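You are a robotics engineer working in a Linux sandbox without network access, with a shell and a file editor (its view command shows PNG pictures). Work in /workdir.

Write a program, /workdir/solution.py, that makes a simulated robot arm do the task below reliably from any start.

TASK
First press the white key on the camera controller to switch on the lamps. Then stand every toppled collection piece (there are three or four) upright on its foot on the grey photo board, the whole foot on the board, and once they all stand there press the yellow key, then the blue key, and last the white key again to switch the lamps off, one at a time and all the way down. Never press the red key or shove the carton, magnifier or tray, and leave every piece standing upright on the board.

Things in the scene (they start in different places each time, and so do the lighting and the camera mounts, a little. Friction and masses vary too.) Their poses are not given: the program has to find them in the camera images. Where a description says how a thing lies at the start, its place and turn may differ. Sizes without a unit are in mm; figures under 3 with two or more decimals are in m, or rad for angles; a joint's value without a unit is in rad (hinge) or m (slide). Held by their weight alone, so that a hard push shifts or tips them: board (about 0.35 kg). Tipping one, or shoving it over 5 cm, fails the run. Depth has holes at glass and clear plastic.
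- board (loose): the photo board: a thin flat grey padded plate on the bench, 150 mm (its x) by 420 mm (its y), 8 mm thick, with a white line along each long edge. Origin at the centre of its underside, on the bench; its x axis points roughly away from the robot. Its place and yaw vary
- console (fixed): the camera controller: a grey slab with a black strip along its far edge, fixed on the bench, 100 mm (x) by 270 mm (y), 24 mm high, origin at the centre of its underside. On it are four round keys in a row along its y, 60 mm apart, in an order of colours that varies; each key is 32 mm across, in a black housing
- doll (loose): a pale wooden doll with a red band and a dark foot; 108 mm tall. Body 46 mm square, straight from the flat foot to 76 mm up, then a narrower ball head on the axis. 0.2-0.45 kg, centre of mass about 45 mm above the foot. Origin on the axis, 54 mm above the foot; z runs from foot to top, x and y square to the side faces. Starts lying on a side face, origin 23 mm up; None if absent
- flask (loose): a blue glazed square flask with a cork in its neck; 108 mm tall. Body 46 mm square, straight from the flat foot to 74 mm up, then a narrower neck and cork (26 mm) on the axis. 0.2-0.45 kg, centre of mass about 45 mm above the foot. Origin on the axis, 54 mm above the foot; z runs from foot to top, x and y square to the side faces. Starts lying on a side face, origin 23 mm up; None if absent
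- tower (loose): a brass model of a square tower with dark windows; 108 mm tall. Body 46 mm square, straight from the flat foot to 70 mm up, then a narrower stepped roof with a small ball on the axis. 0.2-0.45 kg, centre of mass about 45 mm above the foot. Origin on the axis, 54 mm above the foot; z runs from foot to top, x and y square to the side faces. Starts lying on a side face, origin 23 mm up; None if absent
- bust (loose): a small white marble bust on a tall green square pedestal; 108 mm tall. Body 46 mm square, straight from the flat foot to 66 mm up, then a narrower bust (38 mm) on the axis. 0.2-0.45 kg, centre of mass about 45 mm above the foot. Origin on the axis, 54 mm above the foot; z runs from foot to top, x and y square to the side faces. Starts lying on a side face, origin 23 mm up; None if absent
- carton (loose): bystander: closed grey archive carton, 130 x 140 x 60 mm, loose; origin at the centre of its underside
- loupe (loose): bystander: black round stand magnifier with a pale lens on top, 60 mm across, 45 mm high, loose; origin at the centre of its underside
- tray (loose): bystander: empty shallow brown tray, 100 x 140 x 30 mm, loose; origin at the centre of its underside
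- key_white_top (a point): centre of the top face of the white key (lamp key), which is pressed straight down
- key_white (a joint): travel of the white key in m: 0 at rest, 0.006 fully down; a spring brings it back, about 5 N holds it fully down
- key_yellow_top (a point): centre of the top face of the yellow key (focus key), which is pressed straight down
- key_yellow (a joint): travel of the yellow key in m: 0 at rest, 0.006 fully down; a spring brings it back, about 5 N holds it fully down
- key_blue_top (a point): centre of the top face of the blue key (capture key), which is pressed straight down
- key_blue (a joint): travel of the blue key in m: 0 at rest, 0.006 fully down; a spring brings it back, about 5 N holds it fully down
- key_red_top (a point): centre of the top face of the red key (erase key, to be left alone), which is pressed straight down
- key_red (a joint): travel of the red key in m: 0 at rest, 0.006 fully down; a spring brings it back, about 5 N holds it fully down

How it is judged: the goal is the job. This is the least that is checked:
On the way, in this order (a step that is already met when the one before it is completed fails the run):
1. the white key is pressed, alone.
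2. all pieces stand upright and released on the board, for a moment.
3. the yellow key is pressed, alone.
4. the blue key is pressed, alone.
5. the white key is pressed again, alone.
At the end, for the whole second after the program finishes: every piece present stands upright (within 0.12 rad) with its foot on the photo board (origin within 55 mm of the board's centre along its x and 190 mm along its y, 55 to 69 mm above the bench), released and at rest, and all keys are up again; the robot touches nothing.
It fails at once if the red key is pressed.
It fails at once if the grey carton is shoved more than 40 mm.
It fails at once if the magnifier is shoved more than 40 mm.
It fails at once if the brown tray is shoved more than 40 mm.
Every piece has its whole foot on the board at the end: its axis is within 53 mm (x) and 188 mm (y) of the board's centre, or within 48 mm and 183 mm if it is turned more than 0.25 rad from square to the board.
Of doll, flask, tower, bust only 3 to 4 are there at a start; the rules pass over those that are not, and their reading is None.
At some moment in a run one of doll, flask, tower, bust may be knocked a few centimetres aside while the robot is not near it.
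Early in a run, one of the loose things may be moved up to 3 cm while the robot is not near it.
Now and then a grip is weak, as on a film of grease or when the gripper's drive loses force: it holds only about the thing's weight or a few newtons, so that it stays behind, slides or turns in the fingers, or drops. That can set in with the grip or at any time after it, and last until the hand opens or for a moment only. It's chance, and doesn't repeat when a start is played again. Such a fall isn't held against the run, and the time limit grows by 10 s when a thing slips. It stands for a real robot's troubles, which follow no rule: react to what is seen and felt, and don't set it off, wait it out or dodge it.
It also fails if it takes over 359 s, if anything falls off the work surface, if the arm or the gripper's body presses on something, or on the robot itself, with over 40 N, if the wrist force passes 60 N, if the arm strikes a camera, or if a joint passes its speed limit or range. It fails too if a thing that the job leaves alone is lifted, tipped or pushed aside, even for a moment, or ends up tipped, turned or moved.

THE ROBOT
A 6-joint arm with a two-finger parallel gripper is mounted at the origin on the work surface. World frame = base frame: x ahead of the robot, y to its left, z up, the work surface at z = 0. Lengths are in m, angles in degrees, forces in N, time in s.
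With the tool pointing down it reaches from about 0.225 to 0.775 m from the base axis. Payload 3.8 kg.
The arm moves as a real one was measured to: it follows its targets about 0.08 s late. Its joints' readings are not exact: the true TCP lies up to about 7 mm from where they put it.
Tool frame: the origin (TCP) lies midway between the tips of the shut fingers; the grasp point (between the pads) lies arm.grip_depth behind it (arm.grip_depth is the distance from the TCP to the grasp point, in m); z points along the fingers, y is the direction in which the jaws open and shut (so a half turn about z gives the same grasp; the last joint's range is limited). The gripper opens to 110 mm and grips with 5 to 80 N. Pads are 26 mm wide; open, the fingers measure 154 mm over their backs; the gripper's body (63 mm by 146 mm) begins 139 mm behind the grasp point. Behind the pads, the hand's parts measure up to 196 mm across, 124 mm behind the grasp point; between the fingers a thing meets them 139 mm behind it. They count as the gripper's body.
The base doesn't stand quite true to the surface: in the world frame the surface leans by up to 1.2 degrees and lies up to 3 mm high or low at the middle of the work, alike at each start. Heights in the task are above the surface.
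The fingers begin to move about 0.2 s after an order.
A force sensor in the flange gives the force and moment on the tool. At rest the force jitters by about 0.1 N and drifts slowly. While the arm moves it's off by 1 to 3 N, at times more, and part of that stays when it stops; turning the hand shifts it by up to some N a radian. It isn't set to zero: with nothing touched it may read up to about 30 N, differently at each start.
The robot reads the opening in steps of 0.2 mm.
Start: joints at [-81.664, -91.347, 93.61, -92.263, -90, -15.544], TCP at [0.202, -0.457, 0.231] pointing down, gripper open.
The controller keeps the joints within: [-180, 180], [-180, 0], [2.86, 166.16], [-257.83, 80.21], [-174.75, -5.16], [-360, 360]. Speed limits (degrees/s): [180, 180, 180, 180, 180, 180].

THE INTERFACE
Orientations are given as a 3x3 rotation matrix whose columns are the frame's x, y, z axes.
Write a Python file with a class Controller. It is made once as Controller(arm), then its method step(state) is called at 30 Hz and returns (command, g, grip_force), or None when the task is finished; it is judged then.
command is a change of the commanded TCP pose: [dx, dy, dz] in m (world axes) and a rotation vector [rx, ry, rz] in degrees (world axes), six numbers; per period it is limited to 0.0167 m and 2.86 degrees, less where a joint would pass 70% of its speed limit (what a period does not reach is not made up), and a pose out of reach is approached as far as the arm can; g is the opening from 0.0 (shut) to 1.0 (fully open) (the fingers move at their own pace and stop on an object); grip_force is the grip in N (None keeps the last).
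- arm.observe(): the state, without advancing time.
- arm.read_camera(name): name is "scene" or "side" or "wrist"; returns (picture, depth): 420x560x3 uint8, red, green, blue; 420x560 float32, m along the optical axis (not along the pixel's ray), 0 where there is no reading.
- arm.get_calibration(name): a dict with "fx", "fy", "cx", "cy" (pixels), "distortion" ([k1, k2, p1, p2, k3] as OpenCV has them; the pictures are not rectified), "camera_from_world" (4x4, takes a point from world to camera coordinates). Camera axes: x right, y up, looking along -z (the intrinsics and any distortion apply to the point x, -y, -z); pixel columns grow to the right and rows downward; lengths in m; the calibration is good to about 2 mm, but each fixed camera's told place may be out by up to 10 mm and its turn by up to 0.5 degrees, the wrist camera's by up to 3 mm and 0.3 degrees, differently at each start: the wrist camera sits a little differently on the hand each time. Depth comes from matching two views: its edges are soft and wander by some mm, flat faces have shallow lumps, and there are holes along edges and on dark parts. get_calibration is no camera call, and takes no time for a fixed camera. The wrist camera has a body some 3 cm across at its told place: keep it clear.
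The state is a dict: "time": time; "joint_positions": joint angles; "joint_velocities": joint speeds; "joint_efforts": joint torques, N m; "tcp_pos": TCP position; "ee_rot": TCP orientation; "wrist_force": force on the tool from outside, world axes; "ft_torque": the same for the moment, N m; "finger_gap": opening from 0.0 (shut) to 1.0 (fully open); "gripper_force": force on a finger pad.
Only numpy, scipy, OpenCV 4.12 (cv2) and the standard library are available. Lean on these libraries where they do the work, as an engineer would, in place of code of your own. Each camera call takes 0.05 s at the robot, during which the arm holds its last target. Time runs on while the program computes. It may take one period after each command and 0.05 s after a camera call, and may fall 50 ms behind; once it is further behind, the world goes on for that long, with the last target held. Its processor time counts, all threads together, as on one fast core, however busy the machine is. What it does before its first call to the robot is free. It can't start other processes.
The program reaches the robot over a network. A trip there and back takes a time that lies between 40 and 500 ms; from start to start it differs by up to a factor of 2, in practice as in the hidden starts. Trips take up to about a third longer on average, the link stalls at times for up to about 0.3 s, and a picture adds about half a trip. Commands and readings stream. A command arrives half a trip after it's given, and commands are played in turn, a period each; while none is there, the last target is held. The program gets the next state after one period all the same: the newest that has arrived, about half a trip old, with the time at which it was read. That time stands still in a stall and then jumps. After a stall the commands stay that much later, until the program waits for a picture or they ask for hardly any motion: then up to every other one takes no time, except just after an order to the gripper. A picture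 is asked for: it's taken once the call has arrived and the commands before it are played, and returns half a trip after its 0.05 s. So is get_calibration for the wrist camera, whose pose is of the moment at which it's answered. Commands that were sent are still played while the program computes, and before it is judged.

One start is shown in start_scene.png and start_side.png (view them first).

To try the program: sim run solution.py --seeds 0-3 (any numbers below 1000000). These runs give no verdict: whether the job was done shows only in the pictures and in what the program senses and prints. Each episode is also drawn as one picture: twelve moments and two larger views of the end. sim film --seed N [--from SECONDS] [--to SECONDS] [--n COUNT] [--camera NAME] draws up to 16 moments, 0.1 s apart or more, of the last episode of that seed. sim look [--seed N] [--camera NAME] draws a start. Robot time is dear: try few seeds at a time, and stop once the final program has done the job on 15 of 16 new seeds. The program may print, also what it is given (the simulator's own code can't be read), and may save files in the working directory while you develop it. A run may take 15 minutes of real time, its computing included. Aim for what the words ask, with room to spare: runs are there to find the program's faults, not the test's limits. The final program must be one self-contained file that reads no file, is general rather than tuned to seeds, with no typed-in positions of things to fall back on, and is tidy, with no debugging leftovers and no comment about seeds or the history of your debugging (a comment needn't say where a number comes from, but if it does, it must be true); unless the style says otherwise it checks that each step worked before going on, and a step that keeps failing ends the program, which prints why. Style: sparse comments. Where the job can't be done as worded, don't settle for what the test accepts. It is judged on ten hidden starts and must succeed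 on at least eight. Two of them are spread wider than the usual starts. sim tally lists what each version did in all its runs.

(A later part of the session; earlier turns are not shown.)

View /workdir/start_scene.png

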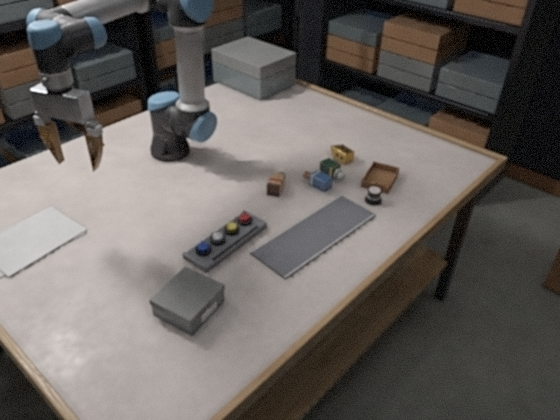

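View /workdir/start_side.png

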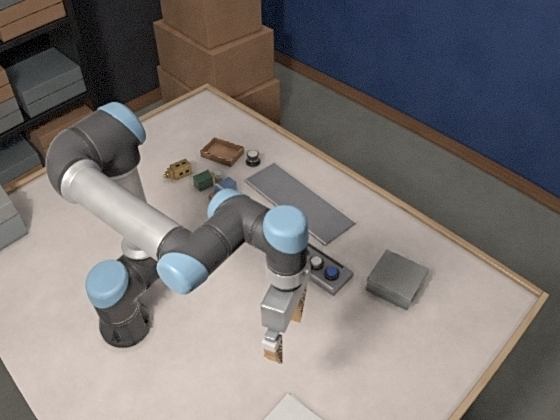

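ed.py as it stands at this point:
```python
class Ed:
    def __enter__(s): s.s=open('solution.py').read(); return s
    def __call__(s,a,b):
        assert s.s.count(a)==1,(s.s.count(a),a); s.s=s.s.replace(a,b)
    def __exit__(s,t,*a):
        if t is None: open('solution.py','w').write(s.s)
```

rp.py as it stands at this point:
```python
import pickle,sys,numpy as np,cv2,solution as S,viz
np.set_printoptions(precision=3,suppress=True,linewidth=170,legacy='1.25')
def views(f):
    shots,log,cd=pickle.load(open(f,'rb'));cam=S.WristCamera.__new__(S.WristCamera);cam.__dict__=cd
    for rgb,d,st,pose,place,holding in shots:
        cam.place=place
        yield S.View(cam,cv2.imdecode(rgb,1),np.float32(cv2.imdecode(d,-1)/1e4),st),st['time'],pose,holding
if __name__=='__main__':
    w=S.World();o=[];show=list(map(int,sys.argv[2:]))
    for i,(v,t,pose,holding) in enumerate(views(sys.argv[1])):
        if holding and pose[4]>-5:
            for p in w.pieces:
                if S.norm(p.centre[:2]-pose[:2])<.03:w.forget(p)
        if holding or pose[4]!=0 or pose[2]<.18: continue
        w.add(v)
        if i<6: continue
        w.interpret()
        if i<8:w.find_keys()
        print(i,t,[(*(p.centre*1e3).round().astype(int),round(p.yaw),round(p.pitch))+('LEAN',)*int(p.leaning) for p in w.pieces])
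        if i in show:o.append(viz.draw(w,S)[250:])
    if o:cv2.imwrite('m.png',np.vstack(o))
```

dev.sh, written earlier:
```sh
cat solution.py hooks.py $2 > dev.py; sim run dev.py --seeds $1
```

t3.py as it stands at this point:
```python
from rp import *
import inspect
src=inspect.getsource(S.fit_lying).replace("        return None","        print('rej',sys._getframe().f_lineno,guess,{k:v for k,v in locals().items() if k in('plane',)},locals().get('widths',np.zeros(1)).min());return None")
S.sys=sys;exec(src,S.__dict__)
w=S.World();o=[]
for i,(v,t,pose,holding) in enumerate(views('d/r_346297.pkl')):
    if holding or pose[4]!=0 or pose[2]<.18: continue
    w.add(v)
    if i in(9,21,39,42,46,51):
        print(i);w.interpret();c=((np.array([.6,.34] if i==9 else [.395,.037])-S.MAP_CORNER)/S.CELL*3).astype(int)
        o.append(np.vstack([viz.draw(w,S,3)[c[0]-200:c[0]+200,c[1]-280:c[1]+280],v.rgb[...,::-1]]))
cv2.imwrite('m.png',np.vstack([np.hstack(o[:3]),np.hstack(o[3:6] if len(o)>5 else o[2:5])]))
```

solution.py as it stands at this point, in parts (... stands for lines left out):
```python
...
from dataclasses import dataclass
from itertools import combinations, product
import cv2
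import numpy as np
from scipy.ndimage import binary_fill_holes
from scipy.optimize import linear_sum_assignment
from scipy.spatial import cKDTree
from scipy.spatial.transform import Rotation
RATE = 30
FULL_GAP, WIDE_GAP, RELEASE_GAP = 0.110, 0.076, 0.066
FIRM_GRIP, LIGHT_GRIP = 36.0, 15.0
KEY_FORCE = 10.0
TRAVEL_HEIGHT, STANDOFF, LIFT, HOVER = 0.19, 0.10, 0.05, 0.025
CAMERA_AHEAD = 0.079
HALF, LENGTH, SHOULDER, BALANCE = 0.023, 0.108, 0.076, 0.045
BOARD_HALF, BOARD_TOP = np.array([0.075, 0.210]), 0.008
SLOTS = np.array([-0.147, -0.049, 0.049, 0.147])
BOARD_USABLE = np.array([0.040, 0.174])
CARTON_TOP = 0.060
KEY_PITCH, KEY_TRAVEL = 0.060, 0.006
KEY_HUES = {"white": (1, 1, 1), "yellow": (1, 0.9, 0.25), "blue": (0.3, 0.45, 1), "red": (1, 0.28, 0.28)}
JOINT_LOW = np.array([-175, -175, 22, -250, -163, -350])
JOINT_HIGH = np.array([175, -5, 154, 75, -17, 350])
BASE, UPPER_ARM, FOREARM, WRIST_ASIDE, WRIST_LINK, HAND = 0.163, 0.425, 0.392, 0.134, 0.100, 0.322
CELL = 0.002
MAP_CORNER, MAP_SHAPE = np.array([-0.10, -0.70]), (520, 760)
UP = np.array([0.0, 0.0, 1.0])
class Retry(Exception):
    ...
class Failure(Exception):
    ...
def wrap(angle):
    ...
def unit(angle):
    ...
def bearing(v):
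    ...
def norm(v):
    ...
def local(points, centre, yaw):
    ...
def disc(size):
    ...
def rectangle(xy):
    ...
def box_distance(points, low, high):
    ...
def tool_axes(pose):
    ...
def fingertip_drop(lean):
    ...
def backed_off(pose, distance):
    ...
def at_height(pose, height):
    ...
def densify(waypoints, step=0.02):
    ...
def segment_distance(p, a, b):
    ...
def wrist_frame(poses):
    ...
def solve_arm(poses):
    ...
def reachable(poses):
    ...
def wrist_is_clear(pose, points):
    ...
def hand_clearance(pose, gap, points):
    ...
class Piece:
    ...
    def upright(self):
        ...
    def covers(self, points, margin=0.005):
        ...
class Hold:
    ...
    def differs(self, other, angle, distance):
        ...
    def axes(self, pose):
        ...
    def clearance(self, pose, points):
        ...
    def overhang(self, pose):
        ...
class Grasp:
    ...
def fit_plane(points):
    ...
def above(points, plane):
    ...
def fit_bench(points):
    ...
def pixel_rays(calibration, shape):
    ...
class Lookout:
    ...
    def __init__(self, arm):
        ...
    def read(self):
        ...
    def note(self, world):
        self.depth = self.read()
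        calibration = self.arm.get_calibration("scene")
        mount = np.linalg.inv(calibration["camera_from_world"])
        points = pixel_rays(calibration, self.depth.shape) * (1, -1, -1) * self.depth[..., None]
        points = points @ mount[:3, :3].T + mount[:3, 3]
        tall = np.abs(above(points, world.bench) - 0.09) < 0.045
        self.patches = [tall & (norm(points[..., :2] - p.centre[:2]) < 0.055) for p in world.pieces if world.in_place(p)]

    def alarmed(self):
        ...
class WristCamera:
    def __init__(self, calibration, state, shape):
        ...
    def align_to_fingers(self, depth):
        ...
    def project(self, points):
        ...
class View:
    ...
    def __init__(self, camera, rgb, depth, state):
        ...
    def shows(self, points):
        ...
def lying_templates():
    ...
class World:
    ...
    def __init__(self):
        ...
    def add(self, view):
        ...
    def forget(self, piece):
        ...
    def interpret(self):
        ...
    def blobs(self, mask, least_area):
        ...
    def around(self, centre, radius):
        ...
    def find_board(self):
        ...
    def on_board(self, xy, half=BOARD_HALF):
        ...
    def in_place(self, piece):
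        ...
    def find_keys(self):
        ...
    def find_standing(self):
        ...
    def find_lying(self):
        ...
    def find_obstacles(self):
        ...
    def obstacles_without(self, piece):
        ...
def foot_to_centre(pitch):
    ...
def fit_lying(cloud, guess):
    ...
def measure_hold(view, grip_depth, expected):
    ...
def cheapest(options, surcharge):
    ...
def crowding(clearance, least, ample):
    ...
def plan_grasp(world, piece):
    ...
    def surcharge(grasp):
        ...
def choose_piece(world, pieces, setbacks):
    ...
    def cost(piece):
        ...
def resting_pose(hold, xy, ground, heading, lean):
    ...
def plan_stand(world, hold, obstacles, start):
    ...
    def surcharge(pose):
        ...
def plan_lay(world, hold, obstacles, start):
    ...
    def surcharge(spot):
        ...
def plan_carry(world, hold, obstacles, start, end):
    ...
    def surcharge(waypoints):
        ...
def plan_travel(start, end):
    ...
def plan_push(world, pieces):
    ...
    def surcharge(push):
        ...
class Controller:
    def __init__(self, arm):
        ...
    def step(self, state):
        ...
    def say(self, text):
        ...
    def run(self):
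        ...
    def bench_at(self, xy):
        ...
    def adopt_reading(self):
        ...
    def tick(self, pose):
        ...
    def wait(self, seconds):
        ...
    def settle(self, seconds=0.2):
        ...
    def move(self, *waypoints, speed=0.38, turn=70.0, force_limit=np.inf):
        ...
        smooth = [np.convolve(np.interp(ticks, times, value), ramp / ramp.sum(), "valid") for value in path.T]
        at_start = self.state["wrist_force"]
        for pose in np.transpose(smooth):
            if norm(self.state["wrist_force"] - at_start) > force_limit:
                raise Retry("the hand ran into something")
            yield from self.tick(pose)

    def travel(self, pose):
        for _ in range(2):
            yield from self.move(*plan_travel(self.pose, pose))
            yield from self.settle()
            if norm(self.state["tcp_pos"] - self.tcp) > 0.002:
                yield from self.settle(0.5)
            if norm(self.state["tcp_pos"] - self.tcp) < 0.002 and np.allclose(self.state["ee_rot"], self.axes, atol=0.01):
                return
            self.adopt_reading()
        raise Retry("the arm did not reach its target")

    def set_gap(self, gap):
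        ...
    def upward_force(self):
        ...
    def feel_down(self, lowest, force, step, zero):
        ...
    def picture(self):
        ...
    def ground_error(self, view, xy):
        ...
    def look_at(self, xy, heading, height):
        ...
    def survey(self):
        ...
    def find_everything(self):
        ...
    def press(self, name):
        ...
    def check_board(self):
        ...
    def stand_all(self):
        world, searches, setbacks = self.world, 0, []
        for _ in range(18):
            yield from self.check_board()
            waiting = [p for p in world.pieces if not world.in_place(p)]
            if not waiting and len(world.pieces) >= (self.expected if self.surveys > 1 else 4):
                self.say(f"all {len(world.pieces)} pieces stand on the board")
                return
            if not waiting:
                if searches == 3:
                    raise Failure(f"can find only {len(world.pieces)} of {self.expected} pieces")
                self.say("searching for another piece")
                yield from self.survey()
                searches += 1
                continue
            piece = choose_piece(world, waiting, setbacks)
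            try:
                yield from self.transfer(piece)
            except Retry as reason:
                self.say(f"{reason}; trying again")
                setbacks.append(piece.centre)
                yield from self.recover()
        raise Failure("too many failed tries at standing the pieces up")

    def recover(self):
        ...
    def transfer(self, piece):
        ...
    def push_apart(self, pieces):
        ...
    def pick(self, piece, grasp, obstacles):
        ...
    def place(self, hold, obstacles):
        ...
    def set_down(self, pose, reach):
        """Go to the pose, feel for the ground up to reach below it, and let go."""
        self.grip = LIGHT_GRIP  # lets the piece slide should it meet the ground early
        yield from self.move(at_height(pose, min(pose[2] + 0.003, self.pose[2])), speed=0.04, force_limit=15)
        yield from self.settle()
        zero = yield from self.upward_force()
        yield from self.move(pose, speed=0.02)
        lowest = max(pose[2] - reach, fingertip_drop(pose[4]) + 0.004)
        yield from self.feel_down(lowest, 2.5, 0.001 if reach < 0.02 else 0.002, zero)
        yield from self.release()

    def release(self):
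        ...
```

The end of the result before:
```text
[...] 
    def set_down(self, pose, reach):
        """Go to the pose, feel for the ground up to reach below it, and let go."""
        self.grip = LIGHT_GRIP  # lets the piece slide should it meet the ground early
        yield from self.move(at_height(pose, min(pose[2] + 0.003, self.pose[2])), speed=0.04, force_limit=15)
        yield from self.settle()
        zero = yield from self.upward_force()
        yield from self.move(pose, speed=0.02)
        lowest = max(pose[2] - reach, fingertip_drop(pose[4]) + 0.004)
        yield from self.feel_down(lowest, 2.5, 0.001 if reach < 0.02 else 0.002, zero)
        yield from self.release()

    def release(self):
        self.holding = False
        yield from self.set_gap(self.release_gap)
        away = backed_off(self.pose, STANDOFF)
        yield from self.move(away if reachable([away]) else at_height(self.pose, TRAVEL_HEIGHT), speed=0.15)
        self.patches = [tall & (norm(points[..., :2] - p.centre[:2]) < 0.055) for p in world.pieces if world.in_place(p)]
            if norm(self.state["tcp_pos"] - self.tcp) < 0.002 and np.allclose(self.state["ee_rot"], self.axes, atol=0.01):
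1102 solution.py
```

```bash
cd /workdir; python3 - <<'E'
from ed import Ed
with Ed() as rep:
    rep("""        self.patches = [tall & (norm(points[..., :2] - p.centre[:2]) < 0.055) for p in world.pieces if world.in_place(p)]
""","""        self.patches = [tall & (norm(points[..., :2] - p.centre[:2]) < 0.055)
                        for p in world.pieces if world.in_place(p)]
""")
    rep("""            if norm(self.state["tcp_pos"] - self.tcp) > 0.002:
""","""            if not self.on_target():
""")
    rep("""            if norm(self.state["tcp_pos"] - self.tcp) < 0.002 and np.allclose(self.state["ee_rot"], self.axes, atol=0.01):
""","""            if self.on_target():
""")
    rep("    def travel(self, pose):","""    def on_target(self):
        turned = np.abs(self.state["ee_rot"] - self.axes).max()
        return norm(self.state["tcp_pos"] - self.tcp) < 0.002 and turned < 0.01

    def travel(self, pose):""")
    rep("""        self.grip = LIGHT_GRIP  #""","""        floor = fingertip_drop(pose[4]) + BOARD_TOP * self.world.on_board(pose) + 0.002
        pose = at_height(pose, max(pose[2], floor))
        self.grip = LIGHT_GRIP  #""")
    rep("""        lowest = max(pose[2] - reach, fingertip_drop(pose[4]) + 0.004)
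        yield from self.feel_down(lowest, 2.5,""","""        yield from self.feel_down(max(pose[2] - reach, floor), 2.5,""")
    rep("""                self.say(f"all {len(world.pieces)} pieces stand on the board")
""","""                places = [np.rint(1000 * local(p.centre, *world.board)).astype(int).tolist() for p in world.pieces]
                self.say(f"all {len(places)} pieces stand on the board, at {places} mm from its centre")
""")
E
python3 -m pyflakes solution.py 2>/dev/null; sim run solution.py --seeds 100-103
```

```text
seed 100: ran (131.12 s, 3.96 s of it while the program computed)
  peaks (forces smoothed over 0.04 s; joint_speed as a share of its limit): {'wrist_N': 11.45, 'joint_speed': 0.53}
  printed:
     15.8 s  found the keys, the board and 2 pieces
     26.1 s  pressed the white key
     47.2 s  stood a piece on the board
     67.7 s  stood a piece on the board
     88.2 s  stood a piece on the board
     90.7 s  searching for another piece
    106.1 s  all 3 pieces stand on the board, at [[4, -146], [0, 49], [1, 144]] mm from its centre
    113.5 s  pressed the yellow key
    120.7 s  pressed the blue key
    127.5 s  pressed the white key
    129.4 s  all 3 pieces stand on the board, at [[5, -146], [-1, 48], [0, 143]] mm from its centre
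    129.4 s  done
seed 101: ran (144.2 s, 4.29 s of it while the program computed)
  peaks (forces smoothed over 0.04 s; joint_speed as a share of its limit): {'wrist_N': 15.35, 'joint_speed': 0.53}
  printed:
     17.8 s  found the keys, the board and 3 pieces
     29.6 s  pressed the white key
     49.7 s  stood a piece on the board
     73.1 s  stood a piece on the board
     95.6 s  stood a piece on the board
     98.3 s  searching for another piece
    115.9 s  all 3 pieces stand on the board, at [[-2, 148], [0, -145], [-1, -46]] mm from its centre
    123.9 s  pressed the yellow key
    132.1 s  pressed the blue key
    140.2 s  pressed the white key
    142.3 s  all 3 pieces stand on the board, at [[-2, 148], [1, -144], [0, -46]] mm from its centre
    142.3 s  done
seed 102: ran (161.74 s, 7.02 s of it while the program computed)
  peaks (forces smoothed over 0.04 s; joint_speed as a share of its limit): {'wrist_N': 17.68, 'joint_speed': 0.53}
  printed:
     16.9 s  found the keys, the board and 4 pieces
     27.2 s  pressed the white key
     39.3 s  the piece slipped out of the fingers; trying again
     65.5 s  stood a piece on the board
     88.4 s  stood a piece on the board
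    111.5 s  stood a piece on the board
    133.2 s  stood a piece on the board
    135.6 s  all 4 pieces stand on the board, at [[-1, -144], [-1, -48], [-3, 49], [-2, 147]] mm from its centre
    143.2 s  pressed the yellow key
    150.1 s  pressed the blue key
    157.8 s  pressed the white key
    160.0 s  all 4 pieces stand on the board, at [[-1, -144], [-2, -47], [-2, 48], [0, 147]] mm from its centre
    160.0 s  done
seed 103: ran (132.98 s, 5.83 s of it while the program computed)
  peaks (forces smoothed over 0.04 s; joint_speed as a share of its limit): {'wrist_N': 18.66, 'joint_speed': 0.53}
  printed:
     15.6 s  found the keys, the board and 4 pieces
     25.4 s  pressed the white key
     45.8 s  stood a piece on the board
     66.3 s  stood a piece on the board
     86.1 s  stood a piece on the board
    104.5 s  stood a piece on the board
    106.9 s  all 4 pieces stand on the board, at [[2, 146], [1, 48], [0, -50], [1, -145]] mm from its centre
    114.8 s  pressed the yellow key
    121.7 s  pressed the blue key
    128.8 s  pressed the white key
    131.3 s  all 4 pieces stand on the board, at [[1, 147], [1, 49], [-1, -49], [0, -143]] mm from its centre
    131.3 s  done
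seed 100 drawn, picture: /workdir/pics/film_21_100.png
seed 101 drawn, picture: /workdir/pics/film_21_101.png
seed 102 drawn, picture: /workdir/pics/film_21_102.png
seed 103 drawn, picture: /workdir/pics/film_21_103.png
4 run
```

```bash
cd /workdir; cat > ends.py <<'E'
import sys,glob,os,cv2,numpy as np
o=[]
for s in sys.argv[1:]:
    im=cv2.imread(max(glob.glob(f'pics/film_*_{s}.png'),key=os.path.getmtime))
    o.append(np.hstack([np.vstack([im[:225,:300],im[450:675,900:]]),im[675:]]))
cv2.imwrite('m.png',np.vstack(o))
E
python3 ends.py 100 101 102 103; sim film --seed 100 --from 1 --to 76 --n 16
```

View /workdir/m.png

```text
picture: /workdir/pics/part_1_100.png
```

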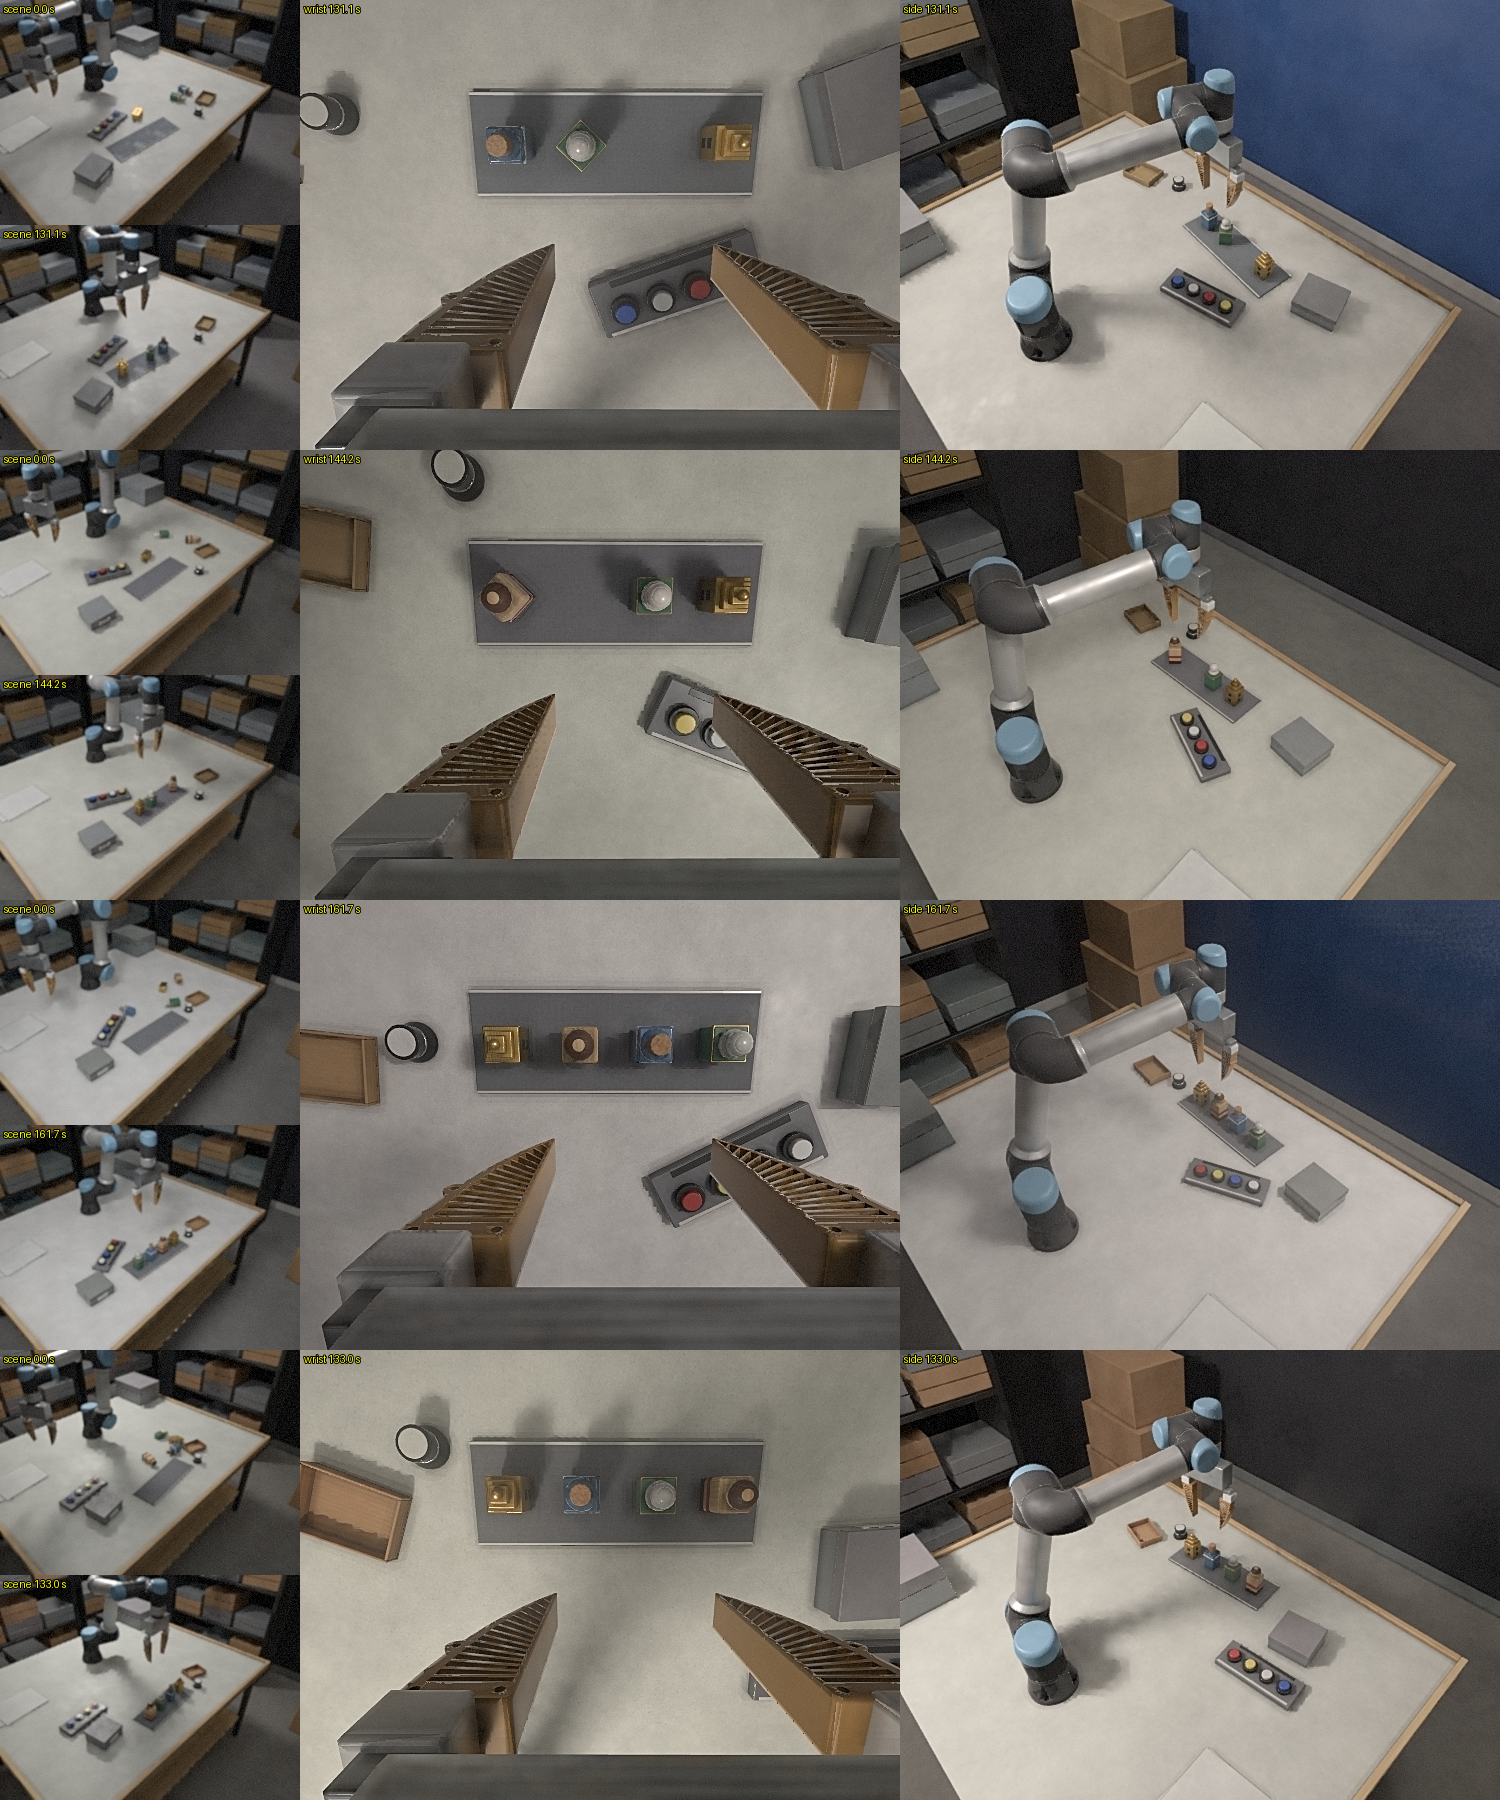

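```bash
cd /workdir; cat > inj4.py <<'E'

_D=Controller
class Controller(_D):
    def press(s,n): raise Failure('survey only')
E
f=$(sh dev.sh 100 inj4.py | grep -o 'd/r_.*pkl'); echo $f; cat > t3.py <<'E'
from rp import *
import inspect
src=inspect.getsource(S.fit_lying).replace("        return None","        print('rej',sys._getframe().f_lineno,guess,{k:v for k,v in locals().items() if k in('plane',)},locals().get('widths',np.zeros(1)).min());return None")
S.sys=sys;exec(src,S.__dict__)
w=S.World();o=[]
for i,(v,t,pose,holding) in enumerate(views(sys.argv[1])):
    w.add(v)
    if i in(3,4,5):
        w.interpret();print(i,len(w.pieces));c=((np.array([.52,.4])-S.MAP_CORNER)/S.CELL*3).astype(int)
        o.append(np.vstack([viz.draw(w,S,3)[c[0]-200:c[0]+200,c[1]-280:c[1]+280],v.rgb[...,::-1]]))
cv2.imwrite('m.png',np.hstack(o))
E
python3 t3.py $f
```

View /workdir/m.png

```text
d/r_815714.pkl
3 3
rej 15 Piece(centre=array([0.585, 0.269]), yaw=18.0, pitch=0, leaning=False) {'plane': array([0.13 , 0.013, 0.041])} 0.0
4 2
rej 15 Piece(centre=array([0.585, 0.269]), yaw=24.0, pitch=0, leaning=False) {'plane': array([0.131, 0.006, 0.041])} 0.0
5 2
```

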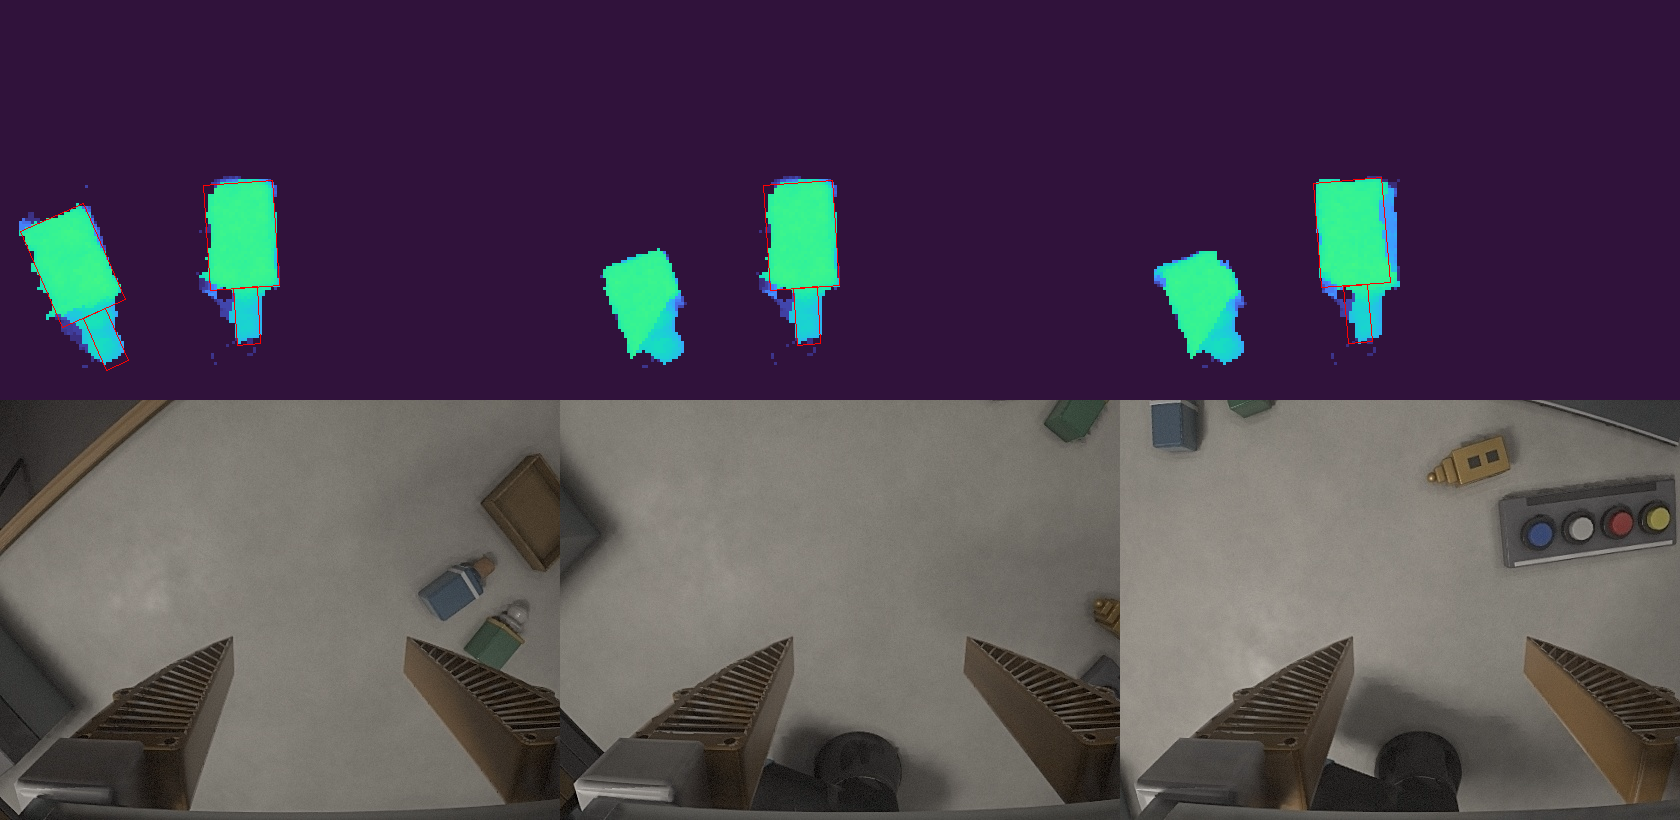

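```bash
cd /workdir; sim run solution.py --seeds 104-107 | grep -v "stood a\|drawn\|printed"; python3 ends.py 104 105 106 107
```

View /workdir/m.png

```text
seed 104: ran (131.83 s, 4.34 s of it while the program computed)
  peaks (forces smoothed over 0.04 s; joint_speed as a share of its limit): {'wrist_N': 15.27, 'joint_speed': 0.53}
     16.1 s  found the keys, the board and 3 pieces
     27.1 s  pressed the white key
     91.9 s  searching for another piece
    107.8 s  all 3 pieces stand on the board, at [[1, -144], [-1, 48], [-1, 147]] mm from its centre
    114.9 s  pressed the yellow key
    121.4 s  pressed the blue key
    128.2 s  pressed the white key
    130.1 s  all 3 pieces stand on the board, at [[1, -143], [-1, 48], [0, 145]] mm from its centre
    130.1 s  done
seed 105: ran (148.13 s, 5.7 s of it while the program computed)
  peaks (forces smoothed over 0.04 s; joint_speed as a share of its limit): {'wrist_N': 14.8, 'joint_speed': 0.53}
     15.6 s  found the keys, the board and 4 pieces
     24.8 s  pressed the white key
     87.1 s  searching for another piece
    122.6 s  all 4 pieces stand on the board, at [[-2, 147], [2, -142], [2, -49], [1, 53]] mm from its centre
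    130.4 s  pressed the yellow key
    137.2 s  pressed the blue key
    144.4 s  pressed the white key
    146.4 s  all 4 pieces stand on the board, at [[-1, 146], [3, -49], [4, -143], [2, 53]] mm from its centre
    146.4 s  done
seed 106: ran (143.75 s, 3.59 s of it while the program computed)
  peaks (forces smoothed over 0.04 s; joint_speed as a share of its limit): {'wrist_N': 19.32, 'joint_speed': 0.53}
     17.9 s  found the keys, the board and 3 pieces
     29.5 s  pressed the white key
    100.1 s  searching for another piece
    117.8 s  all 3 pieces stand on the board, at [[-1, -145], [-2, -51], [0, 49]] mm from its centre
    125.8 s  pressed the yellow key
    132.8 s  pressed the blue key
    139.6 s  pressed the white key
    141.9 s  all 3 pieces stand on the board, at [[0, -144], [0, -50], [0, 49]] mm from its centre
    141.9 s  done
seed 107: ran (136.57 s, 4.21 s of it while the program computed)
  peaks (forces smoothed over 0.04 s; joint_speed as a share of its limit): {'wrist_N': 18.32, 'joint_speed': 0.53}
     17.4 s  found the keys, the board and 3 pieces
     28.2 s  pressed the white key
     94.6 s  searching for another piece
    111.7 s  all 3 pieces stand on the board, at [[0, 52], [0, -46], [1, -142]] mm from its centre
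    118.9 s  pressed the yellow key
    125.8 s  pressed the blue key
    132.7 s  pressed the white key
    134.7 s  all 3 pieces stand on the board, at [[0, 52], [-2, -46], [0, -143]] mm from its centre
    134.7 s  done
4 run
```

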